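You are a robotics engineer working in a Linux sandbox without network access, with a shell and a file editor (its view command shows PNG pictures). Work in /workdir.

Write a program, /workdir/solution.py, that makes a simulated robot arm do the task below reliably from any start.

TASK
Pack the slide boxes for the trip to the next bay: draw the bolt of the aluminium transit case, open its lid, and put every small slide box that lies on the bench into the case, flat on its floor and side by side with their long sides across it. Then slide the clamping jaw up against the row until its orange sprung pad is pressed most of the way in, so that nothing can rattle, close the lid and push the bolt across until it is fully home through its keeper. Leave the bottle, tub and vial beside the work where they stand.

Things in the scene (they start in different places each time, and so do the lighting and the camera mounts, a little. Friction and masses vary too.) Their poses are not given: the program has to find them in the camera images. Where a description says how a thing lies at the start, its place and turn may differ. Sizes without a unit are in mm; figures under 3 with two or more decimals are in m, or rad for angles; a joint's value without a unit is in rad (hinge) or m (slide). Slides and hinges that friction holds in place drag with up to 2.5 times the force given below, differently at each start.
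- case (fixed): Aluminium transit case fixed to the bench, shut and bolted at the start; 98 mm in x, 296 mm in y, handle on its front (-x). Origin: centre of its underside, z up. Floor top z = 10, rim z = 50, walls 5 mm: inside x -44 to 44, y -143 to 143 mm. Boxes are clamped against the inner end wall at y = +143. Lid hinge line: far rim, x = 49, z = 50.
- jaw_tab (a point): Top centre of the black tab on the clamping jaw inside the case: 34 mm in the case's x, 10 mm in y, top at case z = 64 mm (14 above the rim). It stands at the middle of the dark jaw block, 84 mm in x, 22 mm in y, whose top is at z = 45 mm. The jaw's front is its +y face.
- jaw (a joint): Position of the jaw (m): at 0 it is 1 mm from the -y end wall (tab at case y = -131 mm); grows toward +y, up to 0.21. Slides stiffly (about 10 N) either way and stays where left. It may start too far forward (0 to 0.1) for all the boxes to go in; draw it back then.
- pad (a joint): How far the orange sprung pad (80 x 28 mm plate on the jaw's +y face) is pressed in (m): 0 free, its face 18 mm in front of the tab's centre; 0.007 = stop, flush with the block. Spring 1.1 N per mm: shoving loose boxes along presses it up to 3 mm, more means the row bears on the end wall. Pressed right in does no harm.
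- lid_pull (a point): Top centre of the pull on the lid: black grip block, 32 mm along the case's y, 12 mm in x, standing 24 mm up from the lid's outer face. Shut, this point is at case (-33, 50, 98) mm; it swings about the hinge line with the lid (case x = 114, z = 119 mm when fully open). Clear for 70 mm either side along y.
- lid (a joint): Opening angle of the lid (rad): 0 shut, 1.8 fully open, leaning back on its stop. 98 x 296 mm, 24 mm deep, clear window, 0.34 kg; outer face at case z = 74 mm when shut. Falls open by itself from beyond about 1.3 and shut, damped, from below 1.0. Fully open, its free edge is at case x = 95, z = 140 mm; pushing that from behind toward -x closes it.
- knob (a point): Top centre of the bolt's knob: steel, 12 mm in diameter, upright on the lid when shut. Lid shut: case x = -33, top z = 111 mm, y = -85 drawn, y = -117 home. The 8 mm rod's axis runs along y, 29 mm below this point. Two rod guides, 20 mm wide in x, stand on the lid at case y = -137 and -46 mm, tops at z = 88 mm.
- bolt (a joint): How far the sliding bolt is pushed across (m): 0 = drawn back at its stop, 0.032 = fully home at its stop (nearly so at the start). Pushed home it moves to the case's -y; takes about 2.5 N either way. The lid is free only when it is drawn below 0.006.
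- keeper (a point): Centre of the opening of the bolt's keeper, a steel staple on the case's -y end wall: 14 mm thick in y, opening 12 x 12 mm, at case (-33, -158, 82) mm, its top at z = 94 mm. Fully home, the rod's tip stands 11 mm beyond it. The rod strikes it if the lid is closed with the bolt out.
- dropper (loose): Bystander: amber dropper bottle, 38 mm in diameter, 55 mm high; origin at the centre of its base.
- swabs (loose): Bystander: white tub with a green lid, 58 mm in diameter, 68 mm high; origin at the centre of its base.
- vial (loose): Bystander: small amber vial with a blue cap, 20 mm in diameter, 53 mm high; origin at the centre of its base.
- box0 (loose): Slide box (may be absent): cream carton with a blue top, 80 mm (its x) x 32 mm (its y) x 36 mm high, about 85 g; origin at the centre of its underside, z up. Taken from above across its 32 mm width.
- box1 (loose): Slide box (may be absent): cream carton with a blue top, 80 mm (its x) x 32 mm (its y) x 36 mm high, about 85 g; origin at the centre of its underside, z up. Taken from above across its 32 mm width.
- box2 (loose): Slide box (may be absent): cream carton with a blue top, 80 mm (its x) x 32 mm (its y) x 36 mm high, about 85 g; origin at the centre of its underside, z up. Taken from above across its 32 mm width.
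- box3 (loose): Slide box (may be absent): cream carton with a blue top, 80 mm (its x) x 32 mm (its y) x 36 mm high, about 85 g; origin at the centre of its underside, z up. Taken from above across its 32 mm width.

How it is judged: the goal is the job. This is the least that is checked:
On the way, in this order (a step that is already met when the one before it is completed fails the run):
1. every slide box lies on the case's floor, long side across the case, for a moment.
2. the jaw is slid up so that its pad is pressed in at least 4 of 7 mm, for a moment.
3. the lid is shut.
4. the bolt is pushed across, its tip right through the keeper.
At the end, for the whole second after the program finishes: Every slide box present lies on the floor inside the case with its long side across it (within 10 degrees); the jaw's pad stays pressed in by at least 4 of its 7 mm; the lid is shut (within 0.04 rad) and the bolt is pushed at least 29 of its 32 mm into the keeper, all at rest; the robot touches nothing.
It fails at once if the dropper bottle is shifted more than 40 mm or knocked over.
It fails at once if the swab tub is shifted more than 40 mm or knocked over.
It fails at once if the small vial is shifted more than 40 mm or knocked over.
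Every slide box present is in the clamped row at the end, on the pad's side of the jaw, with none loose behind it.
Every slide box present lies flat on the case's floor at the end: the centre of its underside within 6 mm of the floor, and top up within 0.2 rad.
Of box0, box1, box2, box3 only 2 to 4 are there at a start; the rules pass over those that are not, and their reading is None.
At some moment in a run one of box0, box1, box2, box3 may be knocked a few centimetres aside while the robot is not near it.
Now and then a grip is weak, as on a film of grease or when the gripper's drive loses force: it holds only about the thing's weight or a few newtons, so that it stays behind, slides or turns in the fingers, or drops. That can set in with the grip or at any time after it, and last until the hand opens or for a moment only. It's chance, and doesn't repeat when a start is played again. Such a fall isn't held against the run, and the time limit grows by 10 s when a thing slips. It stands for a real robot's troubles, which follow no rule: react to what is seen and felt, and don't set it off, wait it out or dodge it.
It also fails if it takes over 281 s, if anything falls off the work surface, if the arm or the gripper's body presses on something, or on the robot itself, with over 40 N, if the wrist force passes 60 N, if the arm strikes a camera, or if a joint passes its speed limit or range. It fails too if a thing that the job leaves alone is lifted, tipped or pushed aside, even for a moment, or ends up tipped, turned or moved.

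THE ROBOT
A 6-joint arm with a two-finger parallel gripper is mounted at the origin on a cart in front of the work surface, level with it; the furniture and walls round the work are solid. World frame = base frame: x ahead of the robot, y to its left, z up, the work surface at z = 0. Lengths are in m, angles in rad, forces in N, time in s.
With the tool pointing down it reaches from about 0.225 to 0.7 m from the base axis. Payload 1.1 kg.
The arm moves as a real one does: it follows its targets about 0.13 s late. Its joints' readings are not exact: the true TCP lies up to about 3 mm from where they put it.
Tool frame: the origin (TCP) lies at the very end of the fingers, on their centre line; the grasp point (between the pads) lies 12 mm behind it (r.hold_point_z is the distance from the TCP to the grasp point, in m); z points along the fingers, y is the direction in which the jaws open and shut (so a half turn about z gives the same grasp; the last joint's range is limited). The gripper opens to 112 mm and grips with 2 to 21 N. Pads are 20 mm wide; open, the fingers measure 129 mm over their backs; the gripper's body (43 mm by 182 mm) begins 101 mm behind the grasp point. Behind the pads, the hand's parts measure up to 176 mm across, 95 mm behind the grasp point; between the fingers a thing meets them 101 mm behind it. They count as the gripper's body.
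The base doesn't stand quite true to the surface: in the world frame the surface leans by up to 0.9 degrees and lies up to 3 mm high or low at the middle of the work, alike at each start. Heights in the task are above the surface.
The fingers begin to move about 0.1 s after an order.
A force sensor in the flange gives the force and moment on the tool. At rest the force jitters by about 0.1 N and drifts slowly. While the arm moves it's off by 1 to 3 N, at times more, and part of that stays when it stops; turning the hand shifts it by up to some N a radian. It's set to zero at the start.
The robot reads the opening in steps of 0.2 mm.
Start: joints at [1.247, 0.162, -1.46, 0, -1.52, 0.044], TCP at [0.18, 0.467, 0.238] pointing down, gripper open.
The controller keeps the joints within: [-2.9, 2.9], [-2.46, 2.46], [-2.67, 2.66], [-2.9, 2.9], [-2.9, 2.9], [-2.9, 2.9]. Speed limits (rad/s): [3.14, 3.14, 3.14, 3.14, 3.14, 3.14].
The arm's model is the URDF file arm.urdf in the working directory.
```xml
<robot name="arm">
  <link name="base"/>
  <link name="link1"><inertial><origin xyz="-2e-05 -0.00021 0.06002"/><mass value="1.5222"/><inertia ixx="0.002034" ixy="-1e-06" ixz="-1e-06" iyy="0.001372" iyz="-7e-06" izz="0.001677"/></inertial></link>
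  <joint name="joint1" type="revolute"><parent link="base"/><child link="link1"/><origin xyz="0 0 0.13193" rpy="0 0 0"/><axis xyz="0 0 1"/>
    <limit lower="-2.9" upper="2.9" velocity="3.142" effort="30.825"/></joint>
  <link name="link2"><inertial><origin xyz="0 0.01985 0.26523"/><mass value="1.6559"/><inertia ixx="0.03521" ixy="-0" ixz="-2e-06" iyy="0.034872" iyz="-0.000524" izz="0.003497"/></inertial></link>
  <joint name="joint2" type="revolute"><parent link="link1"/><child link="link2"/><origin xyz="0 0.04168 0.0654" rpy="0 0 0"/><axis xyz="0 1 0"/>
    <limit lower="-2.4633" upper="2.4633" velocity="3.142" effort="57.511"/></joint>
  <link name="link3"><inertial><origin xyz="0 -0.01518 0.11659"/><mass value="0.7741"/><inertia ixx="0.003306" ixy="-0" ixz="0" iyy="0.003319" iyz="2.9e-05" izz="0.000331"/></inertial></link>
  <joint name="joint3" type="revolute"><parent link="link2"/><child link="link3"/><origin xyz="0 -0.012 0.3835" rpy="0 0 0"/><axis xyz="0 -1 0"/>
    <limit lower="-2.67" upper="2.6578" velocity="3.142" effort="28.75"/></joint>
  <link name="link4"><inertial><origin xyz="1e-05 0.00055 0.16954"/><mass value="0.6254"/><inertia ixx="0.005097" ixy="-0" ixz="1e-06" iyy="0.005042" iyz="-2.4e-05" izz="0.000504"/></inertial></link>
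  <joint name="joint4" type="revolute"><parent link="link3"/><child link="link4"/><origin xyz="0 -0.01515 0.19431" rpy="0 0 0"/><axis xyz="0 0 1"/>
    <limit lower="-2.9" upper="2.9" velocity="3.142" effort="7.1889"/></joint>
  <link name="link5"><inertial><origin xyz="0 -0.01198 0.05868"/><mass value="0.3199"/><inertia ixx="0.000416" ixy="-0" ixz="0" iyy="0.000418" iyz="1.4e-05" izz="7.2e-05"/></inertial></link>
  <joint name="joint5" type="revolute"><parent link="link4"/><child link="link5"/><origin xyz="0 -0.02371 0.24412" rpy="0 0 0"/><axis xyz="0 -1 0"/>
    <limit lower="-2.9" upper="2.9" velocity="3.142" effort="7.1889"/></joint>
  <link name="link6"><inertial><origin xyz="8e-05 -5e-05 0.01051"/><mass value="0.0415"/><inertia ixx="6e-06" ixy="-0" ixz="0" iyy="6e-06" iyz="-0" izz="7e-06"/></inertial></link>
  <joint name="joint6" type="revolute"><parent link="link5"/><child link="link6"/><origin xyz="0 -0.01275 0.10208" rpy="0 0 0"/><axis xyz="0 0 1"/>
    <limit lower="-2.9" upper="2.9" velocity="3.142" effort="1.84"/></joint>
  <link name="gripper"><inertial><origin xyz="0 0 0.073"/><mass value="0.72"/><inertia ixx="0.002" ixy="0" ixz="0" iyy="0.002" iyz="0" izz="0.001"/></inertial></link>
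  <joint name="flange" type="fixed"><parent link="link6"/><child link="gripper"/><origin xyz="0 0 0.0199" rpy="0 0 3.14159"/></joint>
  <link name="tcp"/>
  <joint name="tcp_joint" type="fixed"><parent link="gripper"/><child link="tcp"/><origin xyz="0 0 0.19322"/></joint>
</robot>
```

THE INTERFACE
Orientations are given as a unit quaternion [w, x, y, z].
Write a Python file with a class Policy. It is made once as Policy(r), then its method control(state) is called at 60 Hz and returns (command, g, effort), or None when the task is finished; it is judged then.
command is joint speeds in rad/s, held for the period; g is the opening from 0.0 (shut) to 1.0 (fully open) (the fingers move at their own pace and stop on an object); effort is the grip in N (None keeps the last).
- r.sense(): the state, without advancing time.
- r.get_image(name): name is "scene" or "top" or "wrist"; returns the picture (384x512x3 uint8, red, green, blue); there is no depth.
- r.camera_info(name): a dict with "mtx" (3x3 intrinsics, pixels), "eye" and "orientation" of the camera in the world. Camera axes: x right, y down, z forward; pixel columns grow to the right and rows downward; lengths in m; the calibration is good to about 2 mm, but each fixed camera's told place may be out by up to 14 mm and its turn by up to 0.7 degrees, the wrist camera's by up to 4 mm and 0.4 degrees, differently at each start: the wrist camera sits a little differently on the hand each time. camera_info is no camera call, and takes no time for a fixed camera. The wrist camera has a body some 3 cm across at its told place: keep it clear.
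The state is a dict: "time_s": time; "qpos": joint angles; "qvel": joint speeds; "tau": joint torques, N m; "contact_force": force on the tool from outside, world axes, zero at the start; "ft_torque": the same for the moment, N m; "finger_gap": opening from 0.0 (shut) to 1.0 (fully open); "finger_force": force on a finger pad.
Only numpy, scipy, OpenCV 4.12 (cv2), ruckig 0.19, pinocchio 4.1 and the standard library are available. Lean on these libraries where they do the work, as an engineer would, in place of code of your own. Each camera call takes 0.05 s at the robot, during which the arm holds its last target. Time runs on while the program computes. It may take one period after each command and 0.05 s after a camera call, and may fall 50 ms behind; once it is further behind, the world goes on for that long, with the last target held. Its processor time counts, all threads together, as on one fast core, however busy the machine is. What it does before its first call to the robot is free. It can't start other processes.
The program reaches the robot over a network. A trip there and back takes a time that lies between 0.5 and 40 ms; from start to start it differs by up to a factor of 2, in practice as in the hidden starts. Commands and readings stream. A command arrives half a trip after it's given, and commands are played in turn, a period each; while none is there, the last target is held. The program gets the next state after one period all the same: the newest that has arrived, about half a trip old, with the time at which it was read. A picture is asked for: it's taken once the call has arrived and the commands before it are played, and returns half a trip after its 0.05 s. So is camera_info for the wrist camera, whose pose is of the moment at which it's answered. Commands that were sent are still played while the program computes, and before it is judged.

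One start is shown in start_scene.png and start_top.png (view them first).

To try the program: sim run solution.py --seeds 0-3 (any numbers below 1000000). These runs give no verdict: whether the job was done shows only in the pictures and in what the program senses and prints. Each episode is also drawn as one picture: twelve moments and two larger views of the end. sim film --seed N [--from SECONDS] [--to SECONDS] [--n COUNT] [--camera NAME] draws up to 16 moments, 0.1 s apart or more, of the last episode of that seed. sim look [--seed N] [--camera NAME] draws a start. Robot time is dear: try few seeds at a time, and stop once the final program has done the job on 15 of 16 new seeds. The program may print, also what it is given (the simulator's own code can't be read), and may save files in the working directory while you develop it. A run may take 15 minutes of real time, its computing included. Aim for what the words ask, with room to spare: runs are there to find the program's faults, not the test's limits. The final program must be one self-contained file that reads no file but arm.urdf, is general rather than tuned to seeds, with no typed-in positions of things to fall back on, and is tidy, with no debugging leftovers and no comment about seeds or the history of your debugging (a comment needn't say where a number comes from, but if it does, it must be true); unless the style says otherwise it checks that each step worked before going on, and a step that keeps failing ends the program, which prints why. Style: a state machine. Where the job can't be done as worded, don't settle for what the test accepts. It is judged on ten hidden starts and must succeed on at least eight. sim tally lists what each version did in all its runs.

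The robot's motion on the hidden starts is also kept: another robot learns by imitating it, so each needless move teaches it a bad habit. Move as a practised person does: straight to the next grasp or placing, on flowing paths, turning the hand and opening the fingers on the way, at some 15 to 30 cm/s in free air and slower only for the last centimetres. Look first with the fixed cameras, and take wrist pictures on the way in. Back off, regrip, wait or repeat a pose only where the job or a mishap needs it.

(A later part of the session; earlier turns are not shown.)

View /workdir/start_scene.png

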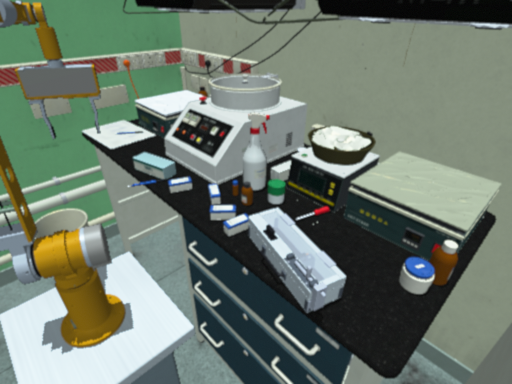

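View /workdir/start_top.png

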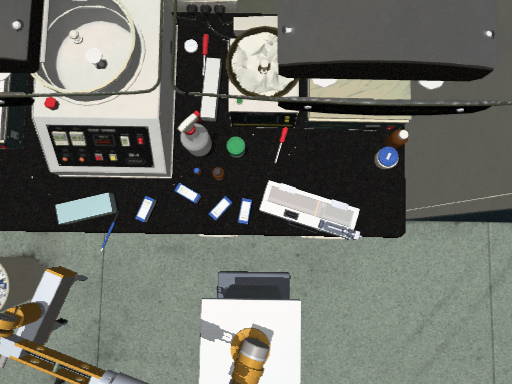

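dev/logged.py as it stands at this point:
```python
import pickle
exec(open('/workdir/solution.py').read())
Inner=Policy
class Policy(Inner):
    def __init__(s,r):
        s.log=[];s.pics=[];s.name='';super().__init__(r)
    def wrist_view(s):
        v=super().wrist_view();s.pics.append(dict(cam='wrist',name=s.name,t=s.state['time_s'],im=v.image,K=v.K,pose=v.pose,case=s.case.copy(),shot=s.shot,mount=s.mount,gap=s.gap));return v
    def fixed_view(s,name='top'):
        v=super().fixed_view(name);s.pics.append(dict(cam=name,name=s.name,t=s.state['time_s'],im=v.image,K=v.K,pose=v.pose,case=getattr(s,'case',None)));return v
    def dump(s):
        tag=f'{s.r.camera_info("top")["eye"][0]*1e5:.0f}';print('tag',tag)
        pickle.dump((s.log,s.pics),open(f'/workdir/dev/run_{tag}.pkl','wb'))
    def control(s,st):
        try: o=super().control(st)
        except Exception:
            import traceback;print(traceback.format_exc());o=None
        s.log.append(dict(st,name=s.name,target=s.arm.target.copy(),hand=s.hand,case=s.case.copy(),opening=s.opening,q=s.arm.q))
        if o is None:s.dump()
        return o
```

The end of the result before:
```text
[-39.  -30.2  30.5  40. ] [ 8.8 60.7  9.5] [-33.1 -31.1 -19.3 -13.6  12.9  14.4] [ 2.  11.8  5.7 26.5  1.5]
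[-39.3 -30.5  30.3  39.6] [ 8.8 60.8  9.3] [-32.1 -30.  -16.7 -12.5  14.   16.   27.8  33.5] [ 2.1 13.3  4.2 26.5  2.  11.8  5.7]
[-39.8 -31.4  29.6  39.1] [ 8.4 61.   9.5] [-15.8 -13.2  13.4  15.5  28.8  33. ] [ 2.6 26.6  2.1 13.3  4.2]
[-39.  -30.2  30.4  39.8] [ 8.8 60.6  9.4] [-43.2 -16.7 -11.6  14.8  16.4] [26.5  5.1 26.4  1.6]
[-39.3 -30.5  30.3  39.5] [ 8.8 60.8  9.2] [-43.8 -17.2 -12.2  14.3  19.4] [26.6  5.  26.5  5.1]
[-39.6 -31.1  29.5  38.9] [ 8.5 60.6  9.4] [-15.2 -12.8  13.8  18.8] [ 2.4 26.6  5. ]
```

```bash
cd /workdir; cat > solution.py <<'E'
"""Packs the slide boxes into the transit case, clamps them, shuts the lid and bolts it.

A state machine: each state of Policy is a generator that yields once per control period
and returns the next state. Poses are 4x4 matrices in metres. Figures in the frame of the
case, a box or the hand are written in millimetres. A hand pose is (x, y, z, yaw, tilt):
the camera is on the side that yaw points to, and tilt leans the hand towards that side.
"""
import collections
import math

import cv2
import numpy as np
import pinocchio as pin
import ruckig
from scipy.spatial.transform import Rotation

cv2.setNumThreads(1)

MM = 1e-3
DT = 1 / 60
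START_JOINTS = np.array([1.247, 0.162, -1.46, 0, -1.52, 0.044])
PICTURE_AGE = 0.058           # s from a picture being taken to the newest state on its return
FAST, NEAR, SLOW, CREEP = 0.28, 0.16, 0.09, 0.024  # m/s
LEVER = 0.17                  # m of travel that one radian of hand turn counts as
FULL_OPENING = 112
FINGER = 8.4                  # thickness of a fingertip
GRIP = 14.0                   # N
BOX = np.array([80.0, 32.0, 36.0])
FLOOR, END_WALL = 10, 143     # of the case's inside
ROOM = (13.5, 15.0)           # least and preferred space for a finger beside a box in the case
CARRY = 82                    # height of a carried box's underside, above the bystanders
TRIES = 4


# ---------------------------------------------------------------- geometry

def rigid(shift=(0, 0, 0), turn=(0, 0, 0)):
    T = np.eye(4)
    T[:3, :3] = pin.exp3(np.array(turn, float))
    T[:3, 3] = shift
    return T


def shifted(T, x=0.0, y=0.0, z=0.0):
    return T @ rigid(np.array([x, y, z]) * MM)


def apply(T, points):
    return np.asarray(points, float) @ T[:3, :3].T + T[:3, 3]


def heading(T):
    return math.atan2(T[1, 0], T[0, 0])


def wrap(angle, period=2 * np.pi):
    return (angle + period / 2) % period - period / 2


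def apart(A, B):
    return np.linalg.norm(A[:2, 3] - B[:2, 3]) / MM


def tool_frame(pose):
    return rigid(pose[:3], (0, 0, pose[3])) @ rigid(turn=(0, pose[4], 0)) @ np.diag([1.0, -1, -1, 1])


def tool_pose(T):
    return np.r_[T[:3, 3], math.atan2(T[0, 1], -T[1, 1]), math.atan2(-T[2, 0], -T[2, 2])]


def raised(pose, height):
    return pose + [0, 0, height * MM, 0, 0]


def told_pose(info):
    T = rigid(info["eye"])
    T[:3, :3] = Rotation.from_quat(info["orientation"], scalar_first=True).as_matrix()
    return T


# ---------------------------------------------------------------- vision

class View:
    """A picture, split into the channels that tell the parts apart, with its camera."""

    def __init__(self, image, K, pose):
        self.image, self.K, self.pose = image, K, pose
        r, g, b = cv2.split(image.astype(np.float32))
        self.light = np.log(np.minimum(np.minimum(r, g), b) + 25)
        self.blue = (b - np.maximum(r, g)) / (b + 25)
        self.orange = (r - b) / (r + 25)
        self.hidden = np.zeros(image.shape[:2], np.uint8)

    def project(self, T, points):
        p = apply(np.linalg.inv(self.pose) @ T, points) @ self.K.T
        return p[..., :2] / p[..., 2:]

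    def hide(self, T, xs, ys, zs):
        """Marks what a block with these bounds in the frame T covers as not to be trusted."""
        corners = np.array([(x, y, z) for x in xs for y in ys for z in zs]) * MM
        cv2.fillConvexPoly(self.hidden, cv2.convexHull(np.rint(self.project(T, corners)).astype(np.int32)), 1)

    def plan(self, channel, T, xs, ys, z, fill=0.0):
        """The channel resampled on the grid xs (rows) by ys (columns) at height z in the frame T."""
        grid = np.array([[0, xs[1] - xs[0], xs[0]], [ys[1] - ys[0], 0, ys[0]], [0, 0, z], [0, 0, 1 / MM]])
        H = self.K @ (np.linalg.inv(self.pose) @ T)[:3] @ grid
        return cv2.warpPerspective(channel, H, (len(ys), len(xs)), borderValue=fill,
                                   flags=cv2.WARP_INVERSE_MAP | cv2.INTER_LINEAR)


class Edges:
    """Straight model edges, sampled. Each line is (from, to, direction in which the channel rises)."""

    def __init__(self, channel, contrast, step, lines):
        self.channel, self.contrast = channel, contrast
        points, along, rising, line = [], [], [], []
        for i, (a, b, side) in enumerate(lines):
            length = math.dist(a, b)
            for point in np.linspace(a, b, int(length / step) + 1):
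                points.append(point)
                along.append(np.subtract(b, a) / length)
                rising.append(side)
                line.append(i)
        self.points, self.along, self.rising = (np.array(v) * MM for v in (points, along, rising))
        self.line = np.array(line)

    def search(self, view, T, reach):
        """Looks up to reach pixels across each sample: the pixels found, normals, which are edges, which in sight."""
        uv = view.project(T, self.points)
        tangent = view.project(T, self.points + self.along) - uv
        normal = tangent[:, ::-1] * [1, -1] / np.linalg.norm(tangent, axis=1, keepdims=True)
        normal *= np.sign(np.sum(normal * (view.project(T, self.points + self.rising) - uv), 1))[:, None]
        steps = np.arange(-reach - 1.5, reach + 1.6, 0.5)
        across = (uv[:, None] + steps[:, None] * normal[:, None]).astype(np.float32)
        profile = cv2.remap(getattr(view, self.channel), across, None, cv2.INTER_LINEAR,
                            borderMode=cv2.BORDER_REPLICATE)
        rise, steps = profile[:, 4:] - profile[:, :-4], steps[2:-2]
        best = 1 + np.argmax((rise * (1 - 0.4 * (steps / reach) ** 2))[:, 1:-1], 1)
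        a, b, c = (rise[np.arange(len(uv)), best + k] for k in (-1, 0, 1))
        offset = steps[best] + 0.5 * np.clip((a - c) / np.minimum(2 * (a - 2 * b + c), -1e-6), -1, 1)
        found = uv + offset[:, None] * normal
        hidden = cv2.remap(view.hidden, found[None].astype(np.float32), None, cv2.INTER_NEAREST, borderValue=1)
        return found, normal, (hidden[0] == 0) & (b > self.contrast), hidden[0] == 0

    def fit(self, view, T, shifts, turns, reaches):
        """Refines the model's pose T, which may be out by shifts (mm) and turns (rad) in its own frame.

        Gives the pose and, for each line, the share of its samples in sight that lie on an edge."""
        x = np.zeros(6)

        def pose(v):
            return T @ rigid(v[:3] * shifts * MM, v[3:] * turns)

        def misfit(v):
            return np.sum((view.project(pose(v), self.points) - found) * normal, 1)

        for reach in reaches:
            found, normal, real, in_sight = self.search(view, pose(x), reach)
            error, x0 = misfit(x), x
            J = np.stack([(misfit(x + 1e-3 * d) - error) / 1e-3 for d in np.eye(6)], 1)
            for scale in np.geomspace(reach, max(reach / 8, 0.6), 5):
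                weight = real / (1 + ((error + J @ (x - x0)) / scale) ** 2) ** 2
                x = np.linalg.solve((J.T * weight) @ J + np.eye(6), (J.T * weight) @ (J @ x0 - error))
        good = real & (np.abs(misfit(x)) < 1.2)
        return pose(x), np.bincount(self.line, good) / np.maximum(np.bincount(self.line, in_sight), 4)


# Where the black pads meet the fingers, in the tool frame with the gripper wide open.
PADS = Edges("light", 0.08, 1, [line for s in (-1, 1) for line in (
    ((8.7, s * 58.7, -4), (8.75, s * 58.65, -33), (0, s, 0)),
    ((7, s * 58.6, -35.55), (-7, s * 58.4, -36.5), (0, s, 0)))])
# The outline of the shut lid, leaving out the hinges and the keeper.
LID = Edges("light", 0.1, 3, [
    ((-49, -30, 74), (-49, 145, 74), (1, 0, 0)),
    ((49, -50, 74), (49, 50, 74), (-1, 0, 0)),
    ((-46, 148, 74), (46, 148, 74), (0, -1, 0)),
    ((-10, -148, 74), (46, -148, 74), (0, 1, 0)),
    ((49, 118, 74), (49, 145, 74), (-1, 0, 0)),
    ((49, -145, 74), (49, -118, 74), (-1, 0, 0)),
    ((-49, -140, 74), (-49, -35, 74), (1, 0, 0))])
# The rim of the open case.
RIM = Edges("light", 0.1, 3, [
    ((44, -130, 50), (44, 130, 50), (1, 0, 0)),
    ((-49, -140, 50), (-49, 140, 50), (1, 0, 0)),
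    ((-45, 148, 50), (40, 148, 50), (0, -1, 0))])
# The pale label on a box's blue top. A box's frame is at its centre.
LABEL = Edges("blue", 0.07, 1.5, [line for s in (-1, 1) for line in (
    ((s * 30.35, -12, 18), (s * 30.35, 12, 18), (s, 0, 0)),
    ((-29, s * 13.25, 18), (29, s * 13.25, 18), (0, s, 0)))])


def find_case(view, near, span, turns):
    """Rough pose of the shut case, and its score: a bright oblong with a dark pull on a darker ground."""
    xs, ys = np.arange(-span[0] - 68, span[0] + 68, 4.0), np.arange(-span[1] - 168, span[1] + 168, 4.0)
    best = (-np.inf, None)
    for turn in turns:
        T = near @ rigid(turn=(0, 0, turn))
        plan = view.plan(view.light, T, xs, ys, 74, fill=4.5)
        inner, outer = cv2.blur(plan, (73, 25)), cv2.blur(plan, (81, 33))
        ground = (outer * 81 * 33 - inner * 73 * 25) / (81 * 33 - 73 * 25)
        pull = np.roll(cv2.blur(plan, (9, 5)), (8, -13), (0, 1))
        _, score, _, (j, i) = cv2.minMaxLoc((inner - ground + 0.2 * (inner - pull))[17:-17, 42:-42])
        if score > best[0]:
            best = score, shifted(T, xs[i + 17], ys[j + 42])
    return best


def find_boxes(view, T, xs, ys, base):
    """Rough poses of the upright boxes standing at height base in the frame T: two blue ends, a label between."""
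    cell = xs[1] - xs[0]
    margin = int(45 / cell) + 1
    blue = np.pad(cv2.blur(view.plan(view.blue, T, xs, ys, base + 36), (3, 3)), margin)
    light = np.pad(view.plan(view.light, T, xs, ys, base + 36), margin)
    pale = np.where(light > 4.3, 0.4, 0).astype(np.float32) - blue
    best, turn = np.zeros((2, len(xs), len(ys)), np.float32)

    def at(plan, angle, x, y):
        i = margin + round((x * math.cos(angle) - y * math.sin(angle)) / cell)
        j = margin + round((x * math.sin(angle) + y * math.cos(angle)) / cell)
        return plan[i:i + len(xs), j:j + len(ys)]

    for angle in np.arange(0, np.pi, np.pi / 24):
        ends = [at(blue, angle, x, y) for x in (-35, 35) for y in (-9, 9)]
        label = [at(pale, angle, x, y) for x in (-22, 0, 22) for y in (-8, 8)]
        score = 0.7 * np.minimum.reduce(ends + label) + 0.3 * sum(ends) / 4
        turn[score > best] = angle
        best = np.maximum(best, score)
    boxes = []
    while best.max() > 0.17:
        i, j = np.unravel_index(best.argmax(), best.shape)
        boxes.append(shifted(T, xs[i], ys[j], base + 18) @ rigid(turn=(0, 0, turn[i, j])))
        cv2.circle(best, (int(j), int(i)), int(26 / cell), 0, -1)
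    return boxes


def fit_box(view, box, lean=0.005):
    """The exact pose of a box with its label in sight, or None."""
    box, share = LABEL.fit(view, box, (5, 5, 4 + 100 * lean), (lean, lean, 0.1), (9, 5, 3, 2))
    return box if np.sum(share > 0.6) >= 3 else None


def find_pad(view, case):
    """The case y at which the orange pad leaves the jaw block, and how wide it shows; None if out of sight."""
    ys = np.arange(-135, 135, 0.5)
    plan = view.plan(view.orange, case, np.arange(-36, 37, 2.0), ys, 43.5)
    orange = ys[np.mean(plan > 0.35, 0) > 0.25]
    return (orange[0], len(orange) * 0.5) if len(orange) else None


# ---------------------------------------------------------------- motion

class Stroke:
    """One jerk-limited move along offset(0..1). Strokes that overlap in time add up to a flowing path."""

    def __init__(self, offset, length, speed):
        self.offset, self.length, self.time, self.done = offset, max(length, 1e-6), 0.0, 0.0
        ask = ruckig.InputParameter(1)
        ask.target_position = [self.length]
        ask.max_velocity, ask.max_acceleration, ask.max_jerk = [speed], [1.2], [12.0]
        self.profile = ruckig.Trajectory(1)
        ruckig.Ruckig(1).calculate(ask, self.profile)

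    def advance(self):
        self.time += DT
        before = self.offset(self.done)
        over = self.time >= self.profile.duration
        self.done = 1.0 if over else self.profile.at_time(self.time)[0][0] / self.length
        return self.offset(self.done) - before

    @property
    def left(self):
        return (1 - self.done) * self.length / MM


class Arm:
    """Turns strokes of the hand into joint speeds. target is the pose commanded now, goal where the strokes end."""

    def __init__(self):
        self.model = pin.buildModelFromUrdf("arm.urdf")
        self.data = self.model.createData()
        self.tcp = self.model.getFrameId("tcp")
        self.q = START_JOINTS.copy()
        self.goal = self.target = tool_pose(self.fk(self.q))
        self.strokes = []

    def fk(self, q):
        pin.framesForwardKinematics(self.model, self.data, q)
        return self.data.oMf[self.tcp].homogeneous.copy()

    def ik(self, pose, q):
        T = tool_frame(pose)
        for _ in range(2):
            now = self.fk(q)
            error = np.r_[T[:3, 3] - now[:3, 3], pin.log3(T[:3, :3] @ now[:3, :3].T)]
            J = pin.computeFrameJacobian(self.model, self.data, q, self.tcp, pin.LOCAL_WORLD_ALIGNED)
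            q = q + J.T @ np.linalg.solve(J @ J.T + 1e-5 * np.eye(6), error)
        return np.clip(q, self.model.lowerPositionLimit + 0.03, self.model.upperPositionLimit - 0.03)

    def follow(self, offset, length, speed):
        self.strokes.append(Stroke(offset, length, speed))
        self.goal = self.goal + offset(1.0) - offset(0.0)
        return self.strokes[-1]

    def start(self, pose, speed):
        delta = pose - self.goal
        length = max(np.linalg.norm(delta[:3]), LEVER * np.linalg.norm(delta[3:]))
        return self.follow(lambda u: u * delta, length, speed)

    def halt(self):
        self.strokes, self.goal = [], self.target

    def step(self):
        for stroke in self.strokes:
            self.target = self.target + stroke.advance()
        self.strokes = [stroke for stroke in self.strokes if stroke.done < 1]
        speed = (self.ik(self.target, self.q) - self.q) / DT
        speed /= max(1.0, np.abs(speed).max() / 2.4)
        self.q = self.q + speed * DT
        return speed


# ---------------------------------------------------------------- the job

class GiveUp(Exception):
    """A step keeps failing."""


class Slipped(Exception):
    """The fingers have closed past what they held."""


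class Policy:
    def __init__(self, r):
        self.r = r
        self.arm = Arm()
        self.opening = FULL_OPENING
        self.force = np.zeros(3)
        self.history = collections.deque(maxlen=10)
        self.failures = collections.Counter()
        self.holding = None   # (width held, state to go to if it slips)
        self.case = None
        self.loose = []       # boxes still to be packed
        self.row = []         # case y of each packed box
        self.machine = self.run()

    def control(self, state):
        self.state = state
        self.history.append(state)
        self.force = self.force + 0.35 * (state["contact_force"] - self.force)
        try:
            next(self.machine)
        except StopIteration:
            return None
        return self.arm.step(), self.opening / FULL_OPENING, GRIP

    def run(self):
        step = self.survey
        try:
            while step:
                print(f"{self.state['time_s']:6.1f} s  {step.__name__}")
                try:
                    step = yield from step()
                except Slipped:
                    self.arm.halt()
                    step, self.holding = self.holding[1], None
            print("Done: the boxes are clamped and the case is shut and bolted.")
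        except GiveUp as reason:
            print(f"Giving up: {reason}.")
            self.arm.halt()

    def failed(self, reason, tries=TRIES):
        self.failures[reason] += 1
        if self.failures[reason] >= tries:
            raise GiveUp(f"{reason} ({tries} times)")
        print(f"          {reason}")

    # ------------------------------------------------------------ senses

    @property
    def gap(self):
        return self.state["finger_gap"] * FULL_OPENING

    @property
    def hand(self):
        return self.arm.fk(self.state["qpos"])

    def local(self, place):
        """The position of a frame or a hand pose in the case's frame."""
        return apply(np.linalg.inv(self.case), place[:3, 3] if place.ndim == 2 else place[:3]) / MM

    def top_view(self):
        info = self.r.camera_info("top")
        return View(self.r.get_image("top"), info["mtx"], self.top_error @ told_pose(info))

    def wrist_view(self):
        image = self.r.get_image("wrist")
        states = [*self.history, self.r.sense()]
        times = [s["time_s"] for s in states]
        joints = np.array([s["qpos"] for s in states]).T
        hand = self.arm.fk(np.array([np.interp(times[-1] - PICTURE_AGE, times, q) for q in joints]))
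        view = View(image, self.wrist_K, hand @ self.mount)
        view.hand = hand
        for side in (-1, 1):
            inner = self.gap / 2
            view.hide(hand, (-10, 10), (side * inner, side * (inner + 9)), (1, -40))
            view.hide(hand, (-10, 10), (side * (inner + 2), side * (inner + 15)), (-36, -100))
        return view

    def refit_case(self, view):
        case, share = RIM.fit(view, self.case, (2, 2, 0.5), (0.001, 0.001, 0.005), (6, 3, 2))
        print('   rim', self.local(case).round(1), share.round(2))
        if share[0] > 0.5:
            self.case = case

    def look_over_bench(self, view):
        """Brings the places of the loose boxes up to date, keeping the old ones of any that the arm hides."""
        seen = find_boxes(view, rigid((0, 0, self.case[2, 3])), np.arange(200, 720, 3.0), np.arange(-600, 600, 3.0), 0)
        seen = [box for box in seen if not self.in_case(box)]
        unseen = sorted(self.loose, key=lambda old: -min((apart(old, box) for box in seen), default=0))
        self.loose = seen + unseen[:max(0, self.count - len(self.row) - len(seen))]
        self.count = len(self.row) + len(self.loose)

    def in_case(self, box):
        x, y, _ = self.local(box)
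        return abs(x) < 49 and abs(y) < 148

    # ------------------------------------------------------------ moves

    def at(self, x, y, z, tilt=0.0):
        """A hand pose in the case's frame, the fingers opening along the case."""
        return np.r_[apply(self.case, np.array([x, y, z]) * MM), heading(self.case), tilt]

    def tick(self):
        yield
        if self.holding and self.gap < self.holding[0] - 7:
            raise Slipped

    def wait(self, seconds):
        for _ in range(round(seconds / DT)):
            yield from self.tick()

    def move(self, pose, speed=FAST, blend=0.0):
        """Moves to pose and returns blend mm short of it, so that the next move flows on."""
        stroke = self.arm.start(pose, speed)
        while stroke.left > blend:
            yield from self.tick()

    def travel(self, pose, blend):
        """Moves between the bench and the case, round the end of the open lid if that is in the way."""
        a, b = self.local(self.arm.goal), self.local(pose)
        share = (195 - a[1]) / (b[1] - a[1] + 1e-9)
        if 0 < share < 1 and a[0] + share * (b[0] - a[0]) > 5:
            via = self.arm.goal + share * (pose - self.arm.goal)
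            via[:2] = self.at(0, 195, 0)[:2]
            yield from self.move(via, FAST, 20)
        yield from self.move(pose, FAST, blend)

    def rise(self, z, blend):
        """Goes straight up to the case height z, unless it is higher already."""
        yield from self.move(raised(self.arm.goal, max(0.0, z - self.local(self.arm.goal)[2])), FAST, blend)

    def lower(self, pose, speed, within, limit=8.0):
        """Comes down until the hand is within so many mm of pose; False if it meets something on the way."""
        zero = self.force
        stroke = self.arm.start(pose, speed)
        late = 0
        while self.hand[2, 3] - pose[2] > within * MM and late < 20:
            late += stroke.left == 0
            if (self.force - zero)[2] > limit:
                self.arm.halt()
                return False
            yield from self.tick()
        return True

    def grip(self):
        """Closes the fingers and gives the width they stop at."""
        self.opening = 0
        yield from self.wait(0.15)
        still = 0
        for _ in range(90):
            before = self.gap
            yield from self.tick()
            pressing = self.state["finger_force"] > 0.5
            still = still + 1 if abs(self.gap - before) < 0.3 and (pressing or self.gap < 2) else 0
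            if still >= 3:
                break
        return self.gap

    def let_go(self, opening):
        self.holding, self.opening = None, opening
        yield from self.wait(0.15)

    def shove(self, x, y, z, tilt, limit, to_stop=True):
        """Pushes along the case with the shut fingers until they are at y, or stall on a stop there.

        The arm gives under load, so it is the measured hand that counts. Ends with the load taken
        off, and gives how far short of y the fingers came."""
        way = np.sign(y - self.local(self.arm.goal)[1])
        zero = self.force
        yield from self.move(self.at(x, y, z, tilt), SLOW, 1)
        stroke = self.arm.start(self.at(x, y + 45 * way, z, tilt), CREEP if to_stop else 2 * CREEP)
        trail = collections.deque(maxlen=10)
        while stroke.left > 0:
            trail.append(way * (y - self.local(self.hand)[1]))
            load = way * (zero - self.force) @ self.case[:3, 1]
            stalled = len(trail) == trail.maxlen and trail[0] - trail[-1] < 0.4 and trail[-1] < 3
            if load > limit or stalled or (not to_stop and trail[-1] < 3):
                break
            yield from self.tick()
        print('   shove', np.round(trail[-1], 1), round(load, 1))
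        self.arm.halt()
        yield from self.move(self.at(x, y - way * (trail[-1] + 5), z, tilt), NEAR, 3)
        return trail[-1]

    # ------------------------------------------------------------ states: opening the case

    def survey(self):
        """Finds the case and the boxes from above, and the wrist camera's true seat from the fingers."""
        self.top_error = np.eye(4)
        info = self.r.camera_info("wrist")
        self.wrist_K, told = info["mtx"], np.linalg.inv(self.hand) @ told_pose(info)
        view = View(self.r.get_image("wrist"), self.wrist_K, told)
        error, share = PADS.fit(view, np.eye(4), (4, 4, 4), (0, 0, 0.004), (16, 8, 3, 2))
        self.mount = np.linalg.inv(error) @ told
        self.top = self.top_view()
        score, case = find_case(self.top, rigid((0.45, 0, 0)), (250, 450), np.radians(np.arange(-72, 73, 4)))
        print('   pads', share.round(2), 'case', score)
        if share.min() < 0.4 or score < 0.5:
            self.failed("the fingers or the case can't be made out")
            yield from self.wait(0.2)
            return self.survey
        self.case, _ = LID.fit(self.top, case, (10, 10, 0), (0, 0, 0.05), (4, 2))
        return self.locate_case

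    def locate_case(self):
        """Takes the case's exact pose on the way to the bolt, and with it the top camera's error."""
        self.opening = 0
        yield from self.move(self.at(-25, -35, 235), FAST, 4)
        view = self.wrist_view()
        _, case = find_case(view, self.case, (44, 44), np.radians([-3, 0, 3]))
        case, share = LID.fit(view, case, (10, 10, 5), (0.01, 0.01, 0.05), (10, 5, 2))
        print('   lid', share.round(2), case[:3].round(4).tolist())
        if share[:3].min() < 0.5 or share[3] < 0.25:
            self.failed("the lid's outline can't be made out")
            yield from self.wait(0.3)
            return self.locate_case
        self.top_error = rigid(case[:3, 3] - self.case[:3, 3])
        self.top.pose = self.top_error @ self.top.pose
        self.case, self.count = case, 0
        self.look_over_bench(self.top)
        return self.draw_bolt

    def draw_bolt(self):
        self.opening = 0
        yield from self.move(self.at(-33, -140, 126), FAST, 20)
        short = math.inf
        if (yield from self.lower(self.at(-33, -140, 101), SLOW, 8)):
            short = yield from self.shove(-33, -85 - 6 - FINGER, 101, 0, limit=22)
        yield from self.rise(128, 10)
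        if abs(short) > 4:
            self.failed("the bolt did not come back to its stop")
            return self.draw_bolt
        return self.open_lid

    def on_pull(self, angle):
        """The hand holding the pull with the lid at this angle; it turns part of the way with the lid."""
        tilt = -0.25 + 0.2 * angle
        x = 49 - 82 * math.cos(angle) + 41 * math.sin(angle)
        z = 50 + 82 * math.sin(angle) + 41 * math.cos(angle)
        return self.at(x - 8 * math.sin(tilt), 50, z - 8 * math.cos(tilt), tilt)

    def open_lid(self):
        """Swings the lid by its pull to where it falls open by itself."""
        self.opening = 48
        yield from self.move(self.at(-40, 50, 122, -0.25), FAST, 15)
        clear = yield from self.lower(self.on_pull(0), NEAR, 14)
        if not clear or abs((yield from self.grip()) - 32) > 4:
            self.failed("the fingers missed the lid's pull")
            yield from self.let_go(48)
            yield from self.rise(150, 10)
            return self.locate_case
        self.holding = 32, self.lid_slipped
        zero = self.force
        swing = self.arm.follow(lambda u: self.on_pull(1.55 * u), 0.135, 0.12)
        while swing.left > 0:
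            if np.linalg.norm(self.force - zero) > 32:
                self.arm.halt()
                self.failed("the lid is held fast")
                yield from self.let_go(48)
                yield from self.rise(170, 10)
                return self.draw_bolt
            yield from self.tick()
        yield from self.let_go(48)
        yield from self.move(self.at(84, 50, 178), FAST, 18)
        return self.check_open

    def lid_slipped(self):
        """Sees where the lid has gone: shut again, or standing somewhere open."""
        self.failed("the lid's pull slipped from the fingers", 6)
        self.opening = 48
        yield from self.move(self.at(min(self.local(self.arm.goal)[0], 84), 50, 185), FAST, 15)
        yield from self.move(self.at(-40, 30, 185), FAST)
        yield from self.wait(0.3)
        if self.lid_is_shut(self.wrist_view()):
            return self.open_lid
        self.opening = 0
        yield from self.move(self.at(-35, 30, 120), NEAR, 8)
        yield from self.move(self.at(50, 30, 120), NEAR, 3)
        yield from self.move(self.at(35, 40, 178), FAST, 18)
        return self.check_open

    def lid_is_shut(self, view):
        case, share = LID.fit(view, self.case, (1.5, 1.5, 0.5), (0.001, 0.001, 0.003), (6, 3, 2))
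        print('   shut', self.local(case).round(1), share.round(2))
        return max(share[0], share[6]) > 0.5 and max(share[2], share[3]) > 0.4 and share[[1, 4, 5]].max() > 0.5

    def check_open(self):
        """Looks into the case: it must be open, with room before the jaw for all the boxes."""
        yield from self.move(self.at(45, 40, 180), FAST, 12)
        view = self.wrist_view()
        pad = find_pad(view, self.case)
        print('   pad', pad)
        if pad is None:
            yield from self.move(self.at(0, -30, 160), FAST, 3)
            pad = find_pad(self.wrist_view(), self.case)
        if pad is None:
            return self.lid_slipped
        self.pad = pad[0] + 7
        return self.next_job()

    def next_job(self):
        if not self.loose:
            return self.clamp
        return self.pick if self.spacing() >= ROOM[0] else self.draw_jaw

    def row_end(self):
        return min(self.row, default=END_WALL + 16) - 16

    def spacing(self):
        """The space that can be left on either side of each box still to go in."""
        left = self.count - len(self.row)
        return min(ROOM[1], (self.row_end() - self.pad - 32 * left) / (left + 1))

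    def draw_jaw(self):
        """Pushes the jaw back by its tab, far enough for the boxes still to go in."""
        left = self.count - len(self.row)
        wanted = max(-112, self.row_end() - 32 * left - (ROOM[1] + 1) * (left + 1))
        self.opening = 0
        y = self.pad - 13 + FINGER + 7
        yield from self.move(self.at(-5, y, 95, -0.35), FAST, 20)
        if (yield from self.lower(self.at(4, y, 57, -0.35), SLOW, 4)):
            yield from self.shove(4, wanted - 13 + FINGER, 57, -0.35, limit=40, to_stop=False)
        yield from self.rise(110, 12)
        pad = find_pad(self.wrist_view(), self.case)
        print('   pad', pad, wanted)
        if pad:
            self.pad = pad[0] + 7
        if self.spacing() < ROOM[0]:
            self.failed("the jaw did not go back far enough")
        return self.next_job()

    # ------------------------------------------------------------ states: the boxes

    def crowding(self, pose):
        """How far (mm) the hand's body and the camera at this pose would reach into the open lid or tall things."""
        T = tool_frame(pose)
        body = apply(T, np.array([(x, y, -107) for x in (-22, 22) for y in np.linspace(-91, 91, 9)]) * MM)
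        x, y, z = (apply(np.linalg.inv(self.case), body) / MM).T
        lid = np.minimum.reduce([x - (41 + 0.23 * (z - 50)), 135 - x, 156 - np.abs(y), 154 - z]).max()
        points = np.vstack([body, (T @ self.mount)[:3, 3]])
        points = points[np.hypot(*points[:, :2].T) > np.hypot(*pose[:2])]
        tall = max((25 - self.clearance(point) for point in points), default=0)
        return max(lid, 0) + max(tall, 0)

    def clearance(self, point):
        """Distance (mm) from a point to the nearest big thing, other than the case, in the first top picture."""
        if not hasattr(self, "open_ground"):
            xs, ys = np.arange(0, 900, 4.0), np.arange(-700, 700, 4.0)
            self.top.hide(self.case, (-55, 55), (-170, 155), (0, 74))
            things = (self.top.light > 4.5) & (self.top.hidden == 0)
            plan = self.top.plan(things.astype(np.uint8), np.eye(4), xs, ys, 60)
            big = cv2.morphologyEx(plan, cv2.MORPH_OPEN, cv2.getStructuringElement(cv2.MORPH_ELLIPSE, (17, 17)))
            self.open_ground = 4 * cv2.distanceTransform(1 - big, cv2.DIST_L2, 3)
        return self.open_ground[round(point[0] / MM / 4), round((point[1] / MM + 700) / 4)]

    def grasp(self, box, yaw, tilt):
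        """The hand round the box's middle, its yaw the one along the box that is nearest to this."""
        pose = np.r_[box[:3, 3], yaw + wrap(heading(box) - yaw, np.pi), tilt]
        pose[:3] += 7 * MM * tool_frame(pose)[:3, 2]
        return pose

    def choose_grasp(self, box):
        """Upright and turned least from the case's heading, unless the hand has no room that way."""
        ahead, bearing = heading(self.case), math.atan2(box[1, 3], box[0, 3])
        nearest = ahead + wrap(heading(box) - ahead, np.pi)
        poses = [self.grasp(box, nearest + flip, tilt) for flip in (0, -np.pi, np.pi) for tilt in (0, -0.2, -0.4)
                 if abs(nearest + flip - bearing) < 2.4]
        return min(poses, key=lambda p: 0.3 * self.crowding(p) + abs(p[3] - ahead) + 2 * abs(p[4]))

    def pick(self):
        self.loose.sort(key=lambda box: abs(self.local(box)[1]))
        box = self.loose[0]
        pose = self.choose_grasp(box)
        print('   grasp', pose.round(3), self.crowding(pose))
        self.opening = 62
        yield from self.travel(raised(pose, 95), 22)
        self.arm.start(raised(pose, 55), SLOW)
        yield from self.wait(0.25)
        view = self.wrist_view()
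        grid = np.arange(-100, 100, 2.0)
        near = [b for b in find_boxes(view, box, grid, grid, -18) if not self.in_case(b)]
        seen = fit_box(view, min(near, key=lambda b: apart(b, box))) if near else None
        self.spot = self.loose.pop(0) if seen is None else seen
        if seen is None:
            self.failed("a box is not where it was last seen")
            return self.search
        self.loose.remove(min(self.loose, key=lambda b: apart(b, seen))) if False else self.loose.pop(
            int(np.argmin([apart(b, seen) for b in self.loose])))
        print('   box', seen[:3, 3].round(4), ((seen - box)[:3, 3] / MM).round(1))
        pose = self.grasp(seen, *pose[3:])
        if apart(seen, box) > 15 or abs(wrap(heading(seen) - heading(box), np.pi)) > 0.3:
            pose = self.choose_grasp(seen)
            yield from self.move(raised(pose, 70), FAST, 5)
        self.opening = 45
        yield from self.move(raised(pose, 50), NEAR, 4)
        clear = yield from self.lower(pose, NEAR, 14)
        if not clear or abs((yield from self.grip()) - 32) > 3:
            self.failed("the fingers missed a box", 6)
            yield from self.let_go(45)
            return self.search
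        if (np.linalg.inv(tool_frame(pose)) @ seen)[0, 0] < 0:
            seen = seen @ rigid(turn=(0, 0, np.pi))
        self.held = np.linalg.inv(self.hand) @ seen
        self.held[1, 3] = 0
        self.holding = 32, self.box_slipped
        yield from self.rise(CARRY + 11, 28)
        return self.place

    def placing(self, y, height):
        """The hand pose that has the held box level and across the case at y, its underside at this height."""
        return tool_pose(shifted(self.case, 0, y, height + 18) @ np.linalg.inv(self.held))

    def measure_held(self, view):
        """Updates where the box sits in the fingers; False if it can't be made out."""
        expected = view.hand @ self.held
        box, share = LABEL.fit(view, expected, (3, 1, 3), (0.003, 0.005, 0.01), (8, 4, 2))
        if np.sum(share > 0.7) < 3:
            fits = [LABEL.fit(view, shifted(expected, z=-slid) @ rigid(turn=(0, turn, 0)),
                              (5, 1, 8), (0.003, 0.15, 0.01), (14, 8, 4, 2))
                    for slid in (5, 18) for turn in (0, -0.3, 0.3, -0.6, 0.6)]
            box, share = max(fits, key=lambda fit: fit[1].sum())
        print('   held', (np.linalg.inv(expected) @ box)[:3, 3].round(4), Rotation.from_matrix(expected[:3, :3].T @ box[:3, :3]).as_rotvec().round(3), share.round(2))
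        if np.sum(share > 0.7) < 3:
            return False
        self.held = np.linalg.inv(view.hand) @ box
        return True

    def place(self):
        y = self.row_end() - self.spacing() - 16
        yield from self.travel(self.placing(y, CARRY), 12)
        self.arm.start(self.placing(y, 66), SLOW)
        yield from self.wait(0.2)
        view = self.wrist_view()
        if not self.measure_held(view):
            self.failed("the box in the fingers can't be made out")
            yield from self.rise(CARRY + 11, 0)
            return self.place
        view.hide(view.hand @ self.held, (-41, 41), (-17, 17), (-18, 18))
        self.refit_case(view)
        yield from self.move(self.placing(y, 60), SLOW, 5)
        down = yield from self.lower(self.placing(y, FLOOR - 1), SLOW, 5)
        if not down and self.local(self.hand @ self.held)[2] - 18 > FLOOR + 5:
            self.failed("a box met something on its way into the case")
            yield from self.move(self.placing(y, CARRY), NEAR, 5)
            return self.place
        yield from self.let_go(37.5)
        self.row.append(y)
        self.look_over_bench(self.top_view())
        yield from self.rise(100, 35)
        return self.next_job()

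    def box_slipped(self):
        self.failed("a box slipped from the fingers", 7)
        self.spot = self.hand @ self.held
        yield from self.rise(110, 20)
        return self.search

    def search(self):
        yield from self.rise(170, 0)
        self.opening = FULL_OPENING
        yield from self.wait(0.8)
        self.wrist_view()
        self.top_view()
        raise GiveUp("search")

    # ------------------------------------------------------------ states: closing the case

    def row_is_sound(self, view, row):
        """Whether a box lies flat on the floor and across the case near each of these y."""
        for y in row:
            box = fit_box(view, shifted(self.case, 0, y, FLOOR + 18))
            print('   row', y, None if box is None else (self.local(box).round(1), round(wrap(heading(box) - heading(self.case), np.pi), 3)))
            if box is None or abs(self.local(box)[2] - FLOOR - 18) > 6:
                return False
        return True

    def clamp(self):
        """Pushes the jaw up by its tab until the pad is pressed right in."""
        self.opening = 0
        behind = 23 + FINGER + 7
        yield from self.move(self.at(-15, max(self.pad - behind, -60), 125, -0.28), FAST, 25)
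        view = self.wrist_view()
        self.row_is_sound(view, self.row)
        pad = find_pad(view, self.case)
        print('   pad', pad, self.pad - 7)
        if pad:
            self.pad = pad[0] + 7
        yield from self.move(self.at(0, self.pad - behind, 85, -0.28), FAST, 12)
        face = END_WALL - 32 * self.count
        short = math.inf
        if (yield from self.lower(self.at(6, self.pad - behind, 57, -0.28), SLOW, 4)):
            short = yield from self.shove(6, face - 16 - FINGER, 57, -0.45, limit=44)
        yield from self.move(self.at(5, face - 35, 125, -0.1), FAST, 15)
        view = self.wrist_view()
        pad = find_pad(view, self.case)
        print('   pad', pad)
        self.row_is_sound(view, END_WALL - 16 - 31.6 * np.arange(self.count))
        if abs(short) > 4 or (pad and pad[1] > 2.5):
            self.failed("the pad is not pressed in")
            self.pad = pad[0] + 7 if pad else self.pad
            return self.clamp
        return self.close_lid

    def close_lid(self):
        """Reaches over the lid and pushes it from behind until it falls shut."""
        self.opening = 0
        yield from self.move(self.at(35, -5, 170), FAST, 25)
        yield from self.move(self.at(116, -5, 168), FAST, 22)
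        yield from self.move(self.at(116, -5, 128), NEAR, 10)
        yield from self.move(self.at(20, -5, 128), NEAR, 15)
        yield from self.move(self.at(-33, -62, 135), NEAR, 0)
        for _ in range(5):
            if self.lid_is_shut(self.wrist_view()):
                return self.push_bolt
            yield from self.wait(0.3)
        self.failed("the lid did not shut")
        return self.close_lid

    def push_bolt(self):
        short = math.inf
        if (yield from self.lower(self.at(-33, -63, 101), SLOW, 8)):
            short = yield from self.shove(-33, -117 + 6 + FINGER, 101, 0, limit=22)
        yield from self.rise(150, 0)
        if abs(short) > 2.5:
            self.failed("the bolt did not go home")
            yield from self.move(self.at(-33, -62, 135), NEAR, 5)
            return self.push_bolt
        yield from self.wait(0.1)
        return None
E
cat > dev/logged.py <<'E'
import pickle
exec(open('/workdir/solution.py').read())
Inner=Policy
class Policy(Inner):
    def __init__(s,r):
        s.log=[];s.pics=[];super().__init__(r)
    @property
    def name(s):
        g=s.machine.gi_yieldfrom
        if g is not None: return g.__name__
        import sys
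        f=sys._getframe();p=''
        while f and f.f_code.co_name!='run': p=f.f_code.co_name;f=f.f_back
        return p
    def wrist_view(s):
        v=super().wrist_view();s.pics.append(dict(cam='wrist',name=s.name,t=s.state['time_s'],im=v.image,K=v.K,pose=v.pose,case=s.case.copy(),shot=v.hand,mount=s.mount,gap=s.gap,hidden=v.hidden.copy(),held=getattr(s,'held',None),row=list(s.row),loose=list(s.loose)));return v
    def top_view(s):
        v=super().top_view();s.pics.append(dict(cam='top',name=s.name,t=s.state['time_s'],im=v.image,K=v.K,pose=v.pose,case=s.case));return v
    def dump(s):
        tag=f'{abs(s.r.camera_info("top")["eye"][0])*1e5:.0f}';print('tag',tag)
        pickle.dump((s.log,s.pics),open(f'/workdir/dev/run_{tag}.pkl','wb'))
    def control(s,st):
        try: o=super().control(st)
        except Exception:
            import traceback;print(traceback.format_exc());o=None
        s.log.append(dict(st,name=s.name,target=s.arm.target.copy(),hand=s.hand,case=s.case,opening=s.opening,q=s.arm.q))
        if o is None:s.dump()
        return o
E
sim run dev/logged.py --seeds 1-4
```

```text
seed 1: ran (33.44 s, 0.05 s of it while the program computed)
  peaks (forces smoothed over 0.04 s; joint_speed as a share of its limit): {'wrist_N': 25.37, 'joint_speed': 0.64}
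  printed:
       0.0 s  survey
       pads [1. 1. 1. 1.] case 1.5912797451019287
       0.0 s  locate_case
       lid [1. 1. 1. 1. 1. 1. 1.] [[0.9649, 0.2626, -0.0014, 0.5105], [-0.2626, 0.9649, 0.0085, -0.2414], [0.0036, -0.0078, 1.0, -0.0016]]
       3.1 s  draw_bolt
       shove 0.7 8.2
       5.6 s  open_lid
       8.9 s  check_open
       pad (np.float64(-116.0), 20.0)
       9.2 s  pick
       grasp [ 0.518 -0.012  0.009 -1.178  0.   ] 0
       box [ 0.5143 -0.0114  0.0151] [-3.7  0.6 -1.2]
      11.7 s  place
       held [-0.0017 -0.0002 -0.0023] [ 0.    -0.    -0.003] [1. 1. 1. 1.]
       rim [ 1.2 -1.   0.2] [1. 1. 1.]
      14.0 s  pick
       grasp [0.392 0.306 0.01  0.131 0.   ] 21.18
       box [0.3883 0.3121 0.0105] [-3.7  6.1 -6.1]
      17.5 s  place
       held [-0.0007 -0.     -0.0014] [-0.     0.001 -0.005] [1. 1. 1. 1.]
       rim [ 0.1 -0.1  0. ] [1. 1. 1.]
      21.0 s  clamp
       row 112.0 (array([1.000e-01, 1.128e+02, 2.670e+01]), -0.003)
       row 65.0 (array([-0.1, 65.2, 26.8]), 0.002)
       pad (np.float64(-114.5), 17.0) -116.0
       shove -1.3 23.5
       pad None
       row 127.0 (array([  0.6, 127.5,  26.7]), 0.002)
       row 95.4 (array([ 0.5, 95.8, 26.5]), 0.001)
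      26.9 s  close_lid
       shut [-0.9 -1.8  0.1] [1.   0.   0.   0.21 0.   0.   1.  ]
       shut [-0.8 -0.6 -0.6] [1.   1.   0.   1.   0.   1.   0.85]
      29.7 s  push_bolt
       shove -0.1 8.8
    Done: the boxes are clamped and the case is shut and bolted.
    tag 37001
seed 2: ran (43.93 s, 0.06 s of it while the program computed)
  peaks (forces smoothed over 0.04 s; joint_speed as a share of its limit): {'wrist_N': 28.83, 'joint_speed': 0.56}
  printed:
       0.0 s  survey
       pads [1. 1. 1. 1.] case 1.423639178276062
       0.0 s  locate_case
       lid [1.   1.   1.   0.95 1.   1.   1.  ] [[0.8825, 0.4703, -0.0043, 0.4334], [-0.4703, 0.8825, -0.0016, -0.2143], [0.0031, 0.0035, 1.0, -0.0008]]
       2.9 s  draw_bolt
       shove -1.7 8.7
       5.5 s  open_lid
       8.8 s  check_open
       pad (np.float64(-67.0), 15.5)
       9.1 s  pick
       grasp [0.452 0.009 0.01  0.916 0.   ] 0
       box [0.4509 0.0105 0.0161] [-1.1  1.5 -1.2]
      11.7 s  place
       held [-0.0006 -0.     -0.0025] [ 0.     0.002 -0.002] [1. 1. 1. 1.]
       rim [ 1.2  0.2 -0.4] [1. 1. 1.]
      14.3 s  pick
       grasp [ 0.476  0.15   0.01  -0.393  0.   ] 0
       box [0.4746 0.1522 0.0109] [-1.4  2.2 -5.9]
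      17.0 s  place
       held [-0.0007 -0.0001  0.0002] [-0.     0.    -0.001] [1. 1. 1. 1.]
       rim [-0.7 -0.5 -0.3] [1.   0.58 1.  ]
      20.0 s  pick
       grasp [ 0.392  0.21   0.009 -1.702  0.   ] 0
       box [0.3933 0.2096 0.0137] [ 1.3 -0.4 -2.7]
      23.1 s  place
       held [-0.0018 -0.0003 -0.0038] [ 0.    -0.    -0.004] [1. 1. 1. 1.]
       rim [-0.5 -0.1 -1. ] [1. 1. 1.]
      26.2 s  pick
       grasp [ 0.458  0.282  0.008 -1.44   0.   ] 0
       box [0.4577 0.284  0.0108] [-0.3  2.  -4.6]
      29.8 s  place
       held [-0.001  -0.0003 -0.0013] [ 0. -0. -0.] [1. 1. 1. 1.]
       rim [-0.1 -0.  -0.6] [1. 1. 0.]
      33.4 s  clamp
       row 112.0 (array([ -0.9, 113.5,  25. ]), 0.007)
       row 65.0 (array([-0.1, 65.9, 25.6]), 0.005)
       row 18.0 (array([ 0.2, 18.8, 26.3]), -0.003)
       row -29.0 (array([  0.2, -28.9,  27.2]), -0.002)
       pad (np.float64(-66.5), 11.0) -67.0
       shove -3.6 25.2
       pad None
       row 127.0 (array([-1.000e-01,  1.287e+02,  2.520e+01]), 0.007)
       row 95.4 (array([ 0.6, 97.1, 25.3]), 0.006)
       row 63.8 (array([ 0.7, 65.4, 25.6]), 0.005)
       row 32.19999999999999 (array([ 0.7, 33.7, 26. ]), 0.003)
      37.5 s  close_lid
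       shut [-0.6 -2.   0.1] [1.   0.   0.   0.16 0.   0.   1.  ]
       shut [-0.3 -0.3 -0.1] [1.   1.   0.   0.63 0.   1.   0.85]
      40.3 s  push_bolt
       shove 1.3 9.7
    Done: the boxes are clamped and the case is shut and bolted.
    tag 36307
seed 3: ran (21.75 s)
  peaks (forces smoothed over 0.04 s; joint_speed as a share of its limit): {'wrist_N': 15.6, 'joint_speed': 0.29}
  printed:
       0.0 s  survey
       pads [1. 1. 1. 1.] case 1.351447582244873
       0.0 s  locate_case
       lid [1. 1. 1. 1. 1. 1. 1.] [[0.9354, 0.3535, -0.0079, 0.4298], [-0.3535, 0.9354, 0.0061, -0.2169], [0.0096, -0.0029, 1.0, -0.002]]
       3.0 s  draw_bolt
       shove 0.5 8.8
       5.5 s  open_lid
       8.7 s  check_open
       pad (np.float64(-90.0), 18.0)
       9.0 s  pick
       grasp [0.41  0.228 0.009 1.047 0.   ] 0
       box [0.4118 0.2266 0.0112] [ 1.8 -1.4 -4.8]
      12.5 s  place
       held [ 0.001  -0.0002 -0.0034] [ 0.     0.002 -0.005] [1. 1. 1. 1.]
       rim [ 1.8 -0.9  0.1] [1. 1. 1.]
      15.4 s  pick
       grasp [0.392 0.315 0.009 0.524 0.   ] 25.0
       box [0.3926 0.3154 0.0093] [ 0.6  0.4 -6.7]
      18.7 s  place
      18.7 s  box_slipped
              a box slipped from the fingers
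      19.0 s  search
    Giving up: search.
    tag 37743
seed 4: ran (15.07 s)
  peaks (forces smoothed over 0.04 s; joint_speed as a share of its limit): {'wrist_N': 14.62, 'joint_speed': 0.28}
  printed:
       0.0 s  survey
       pads [1. 1. 1. 1.] case 1.404006004333496
       0.0 s  locate_case
       lid [1. 1. 1. 1. 1. 1. 1.] [[0.8807, 0.4736, -0.0024, 0.4471], [-0.4736, 0.8807, 0.0057, -0.1992], [0.0048, -0.0039, 1.0, -0.0024]]
       2.9 s  draw_bolt
       shove -0.7 9.7
       5.4 s  open_lid
       8.7 s  check_open
       pad (np.float64(-70.0), 15.5)
       9.0 s  pick
       grasp [0.437 0.126 0.009 0.    0.   ] 0
       box [0.4335 0.1296 0.0121] [-3.5  3.6 -3.5]
      12.0 s  place
      12.1 s  box_slipped
              a box slipped from the fingers
      12.3 s  search
    Giving up: search.
    tag 37388
seed 1 drawn, picture: /workdir/pics/film_16_1.png
seed 2 drawn, picture: /workdir/pics/film_16_2.png
seed 3 drawn, picture: /workdir/pics/film_16_3.png
seed 4 drawn, picture: /workdir/pics/film_16_4.png
4 run
```

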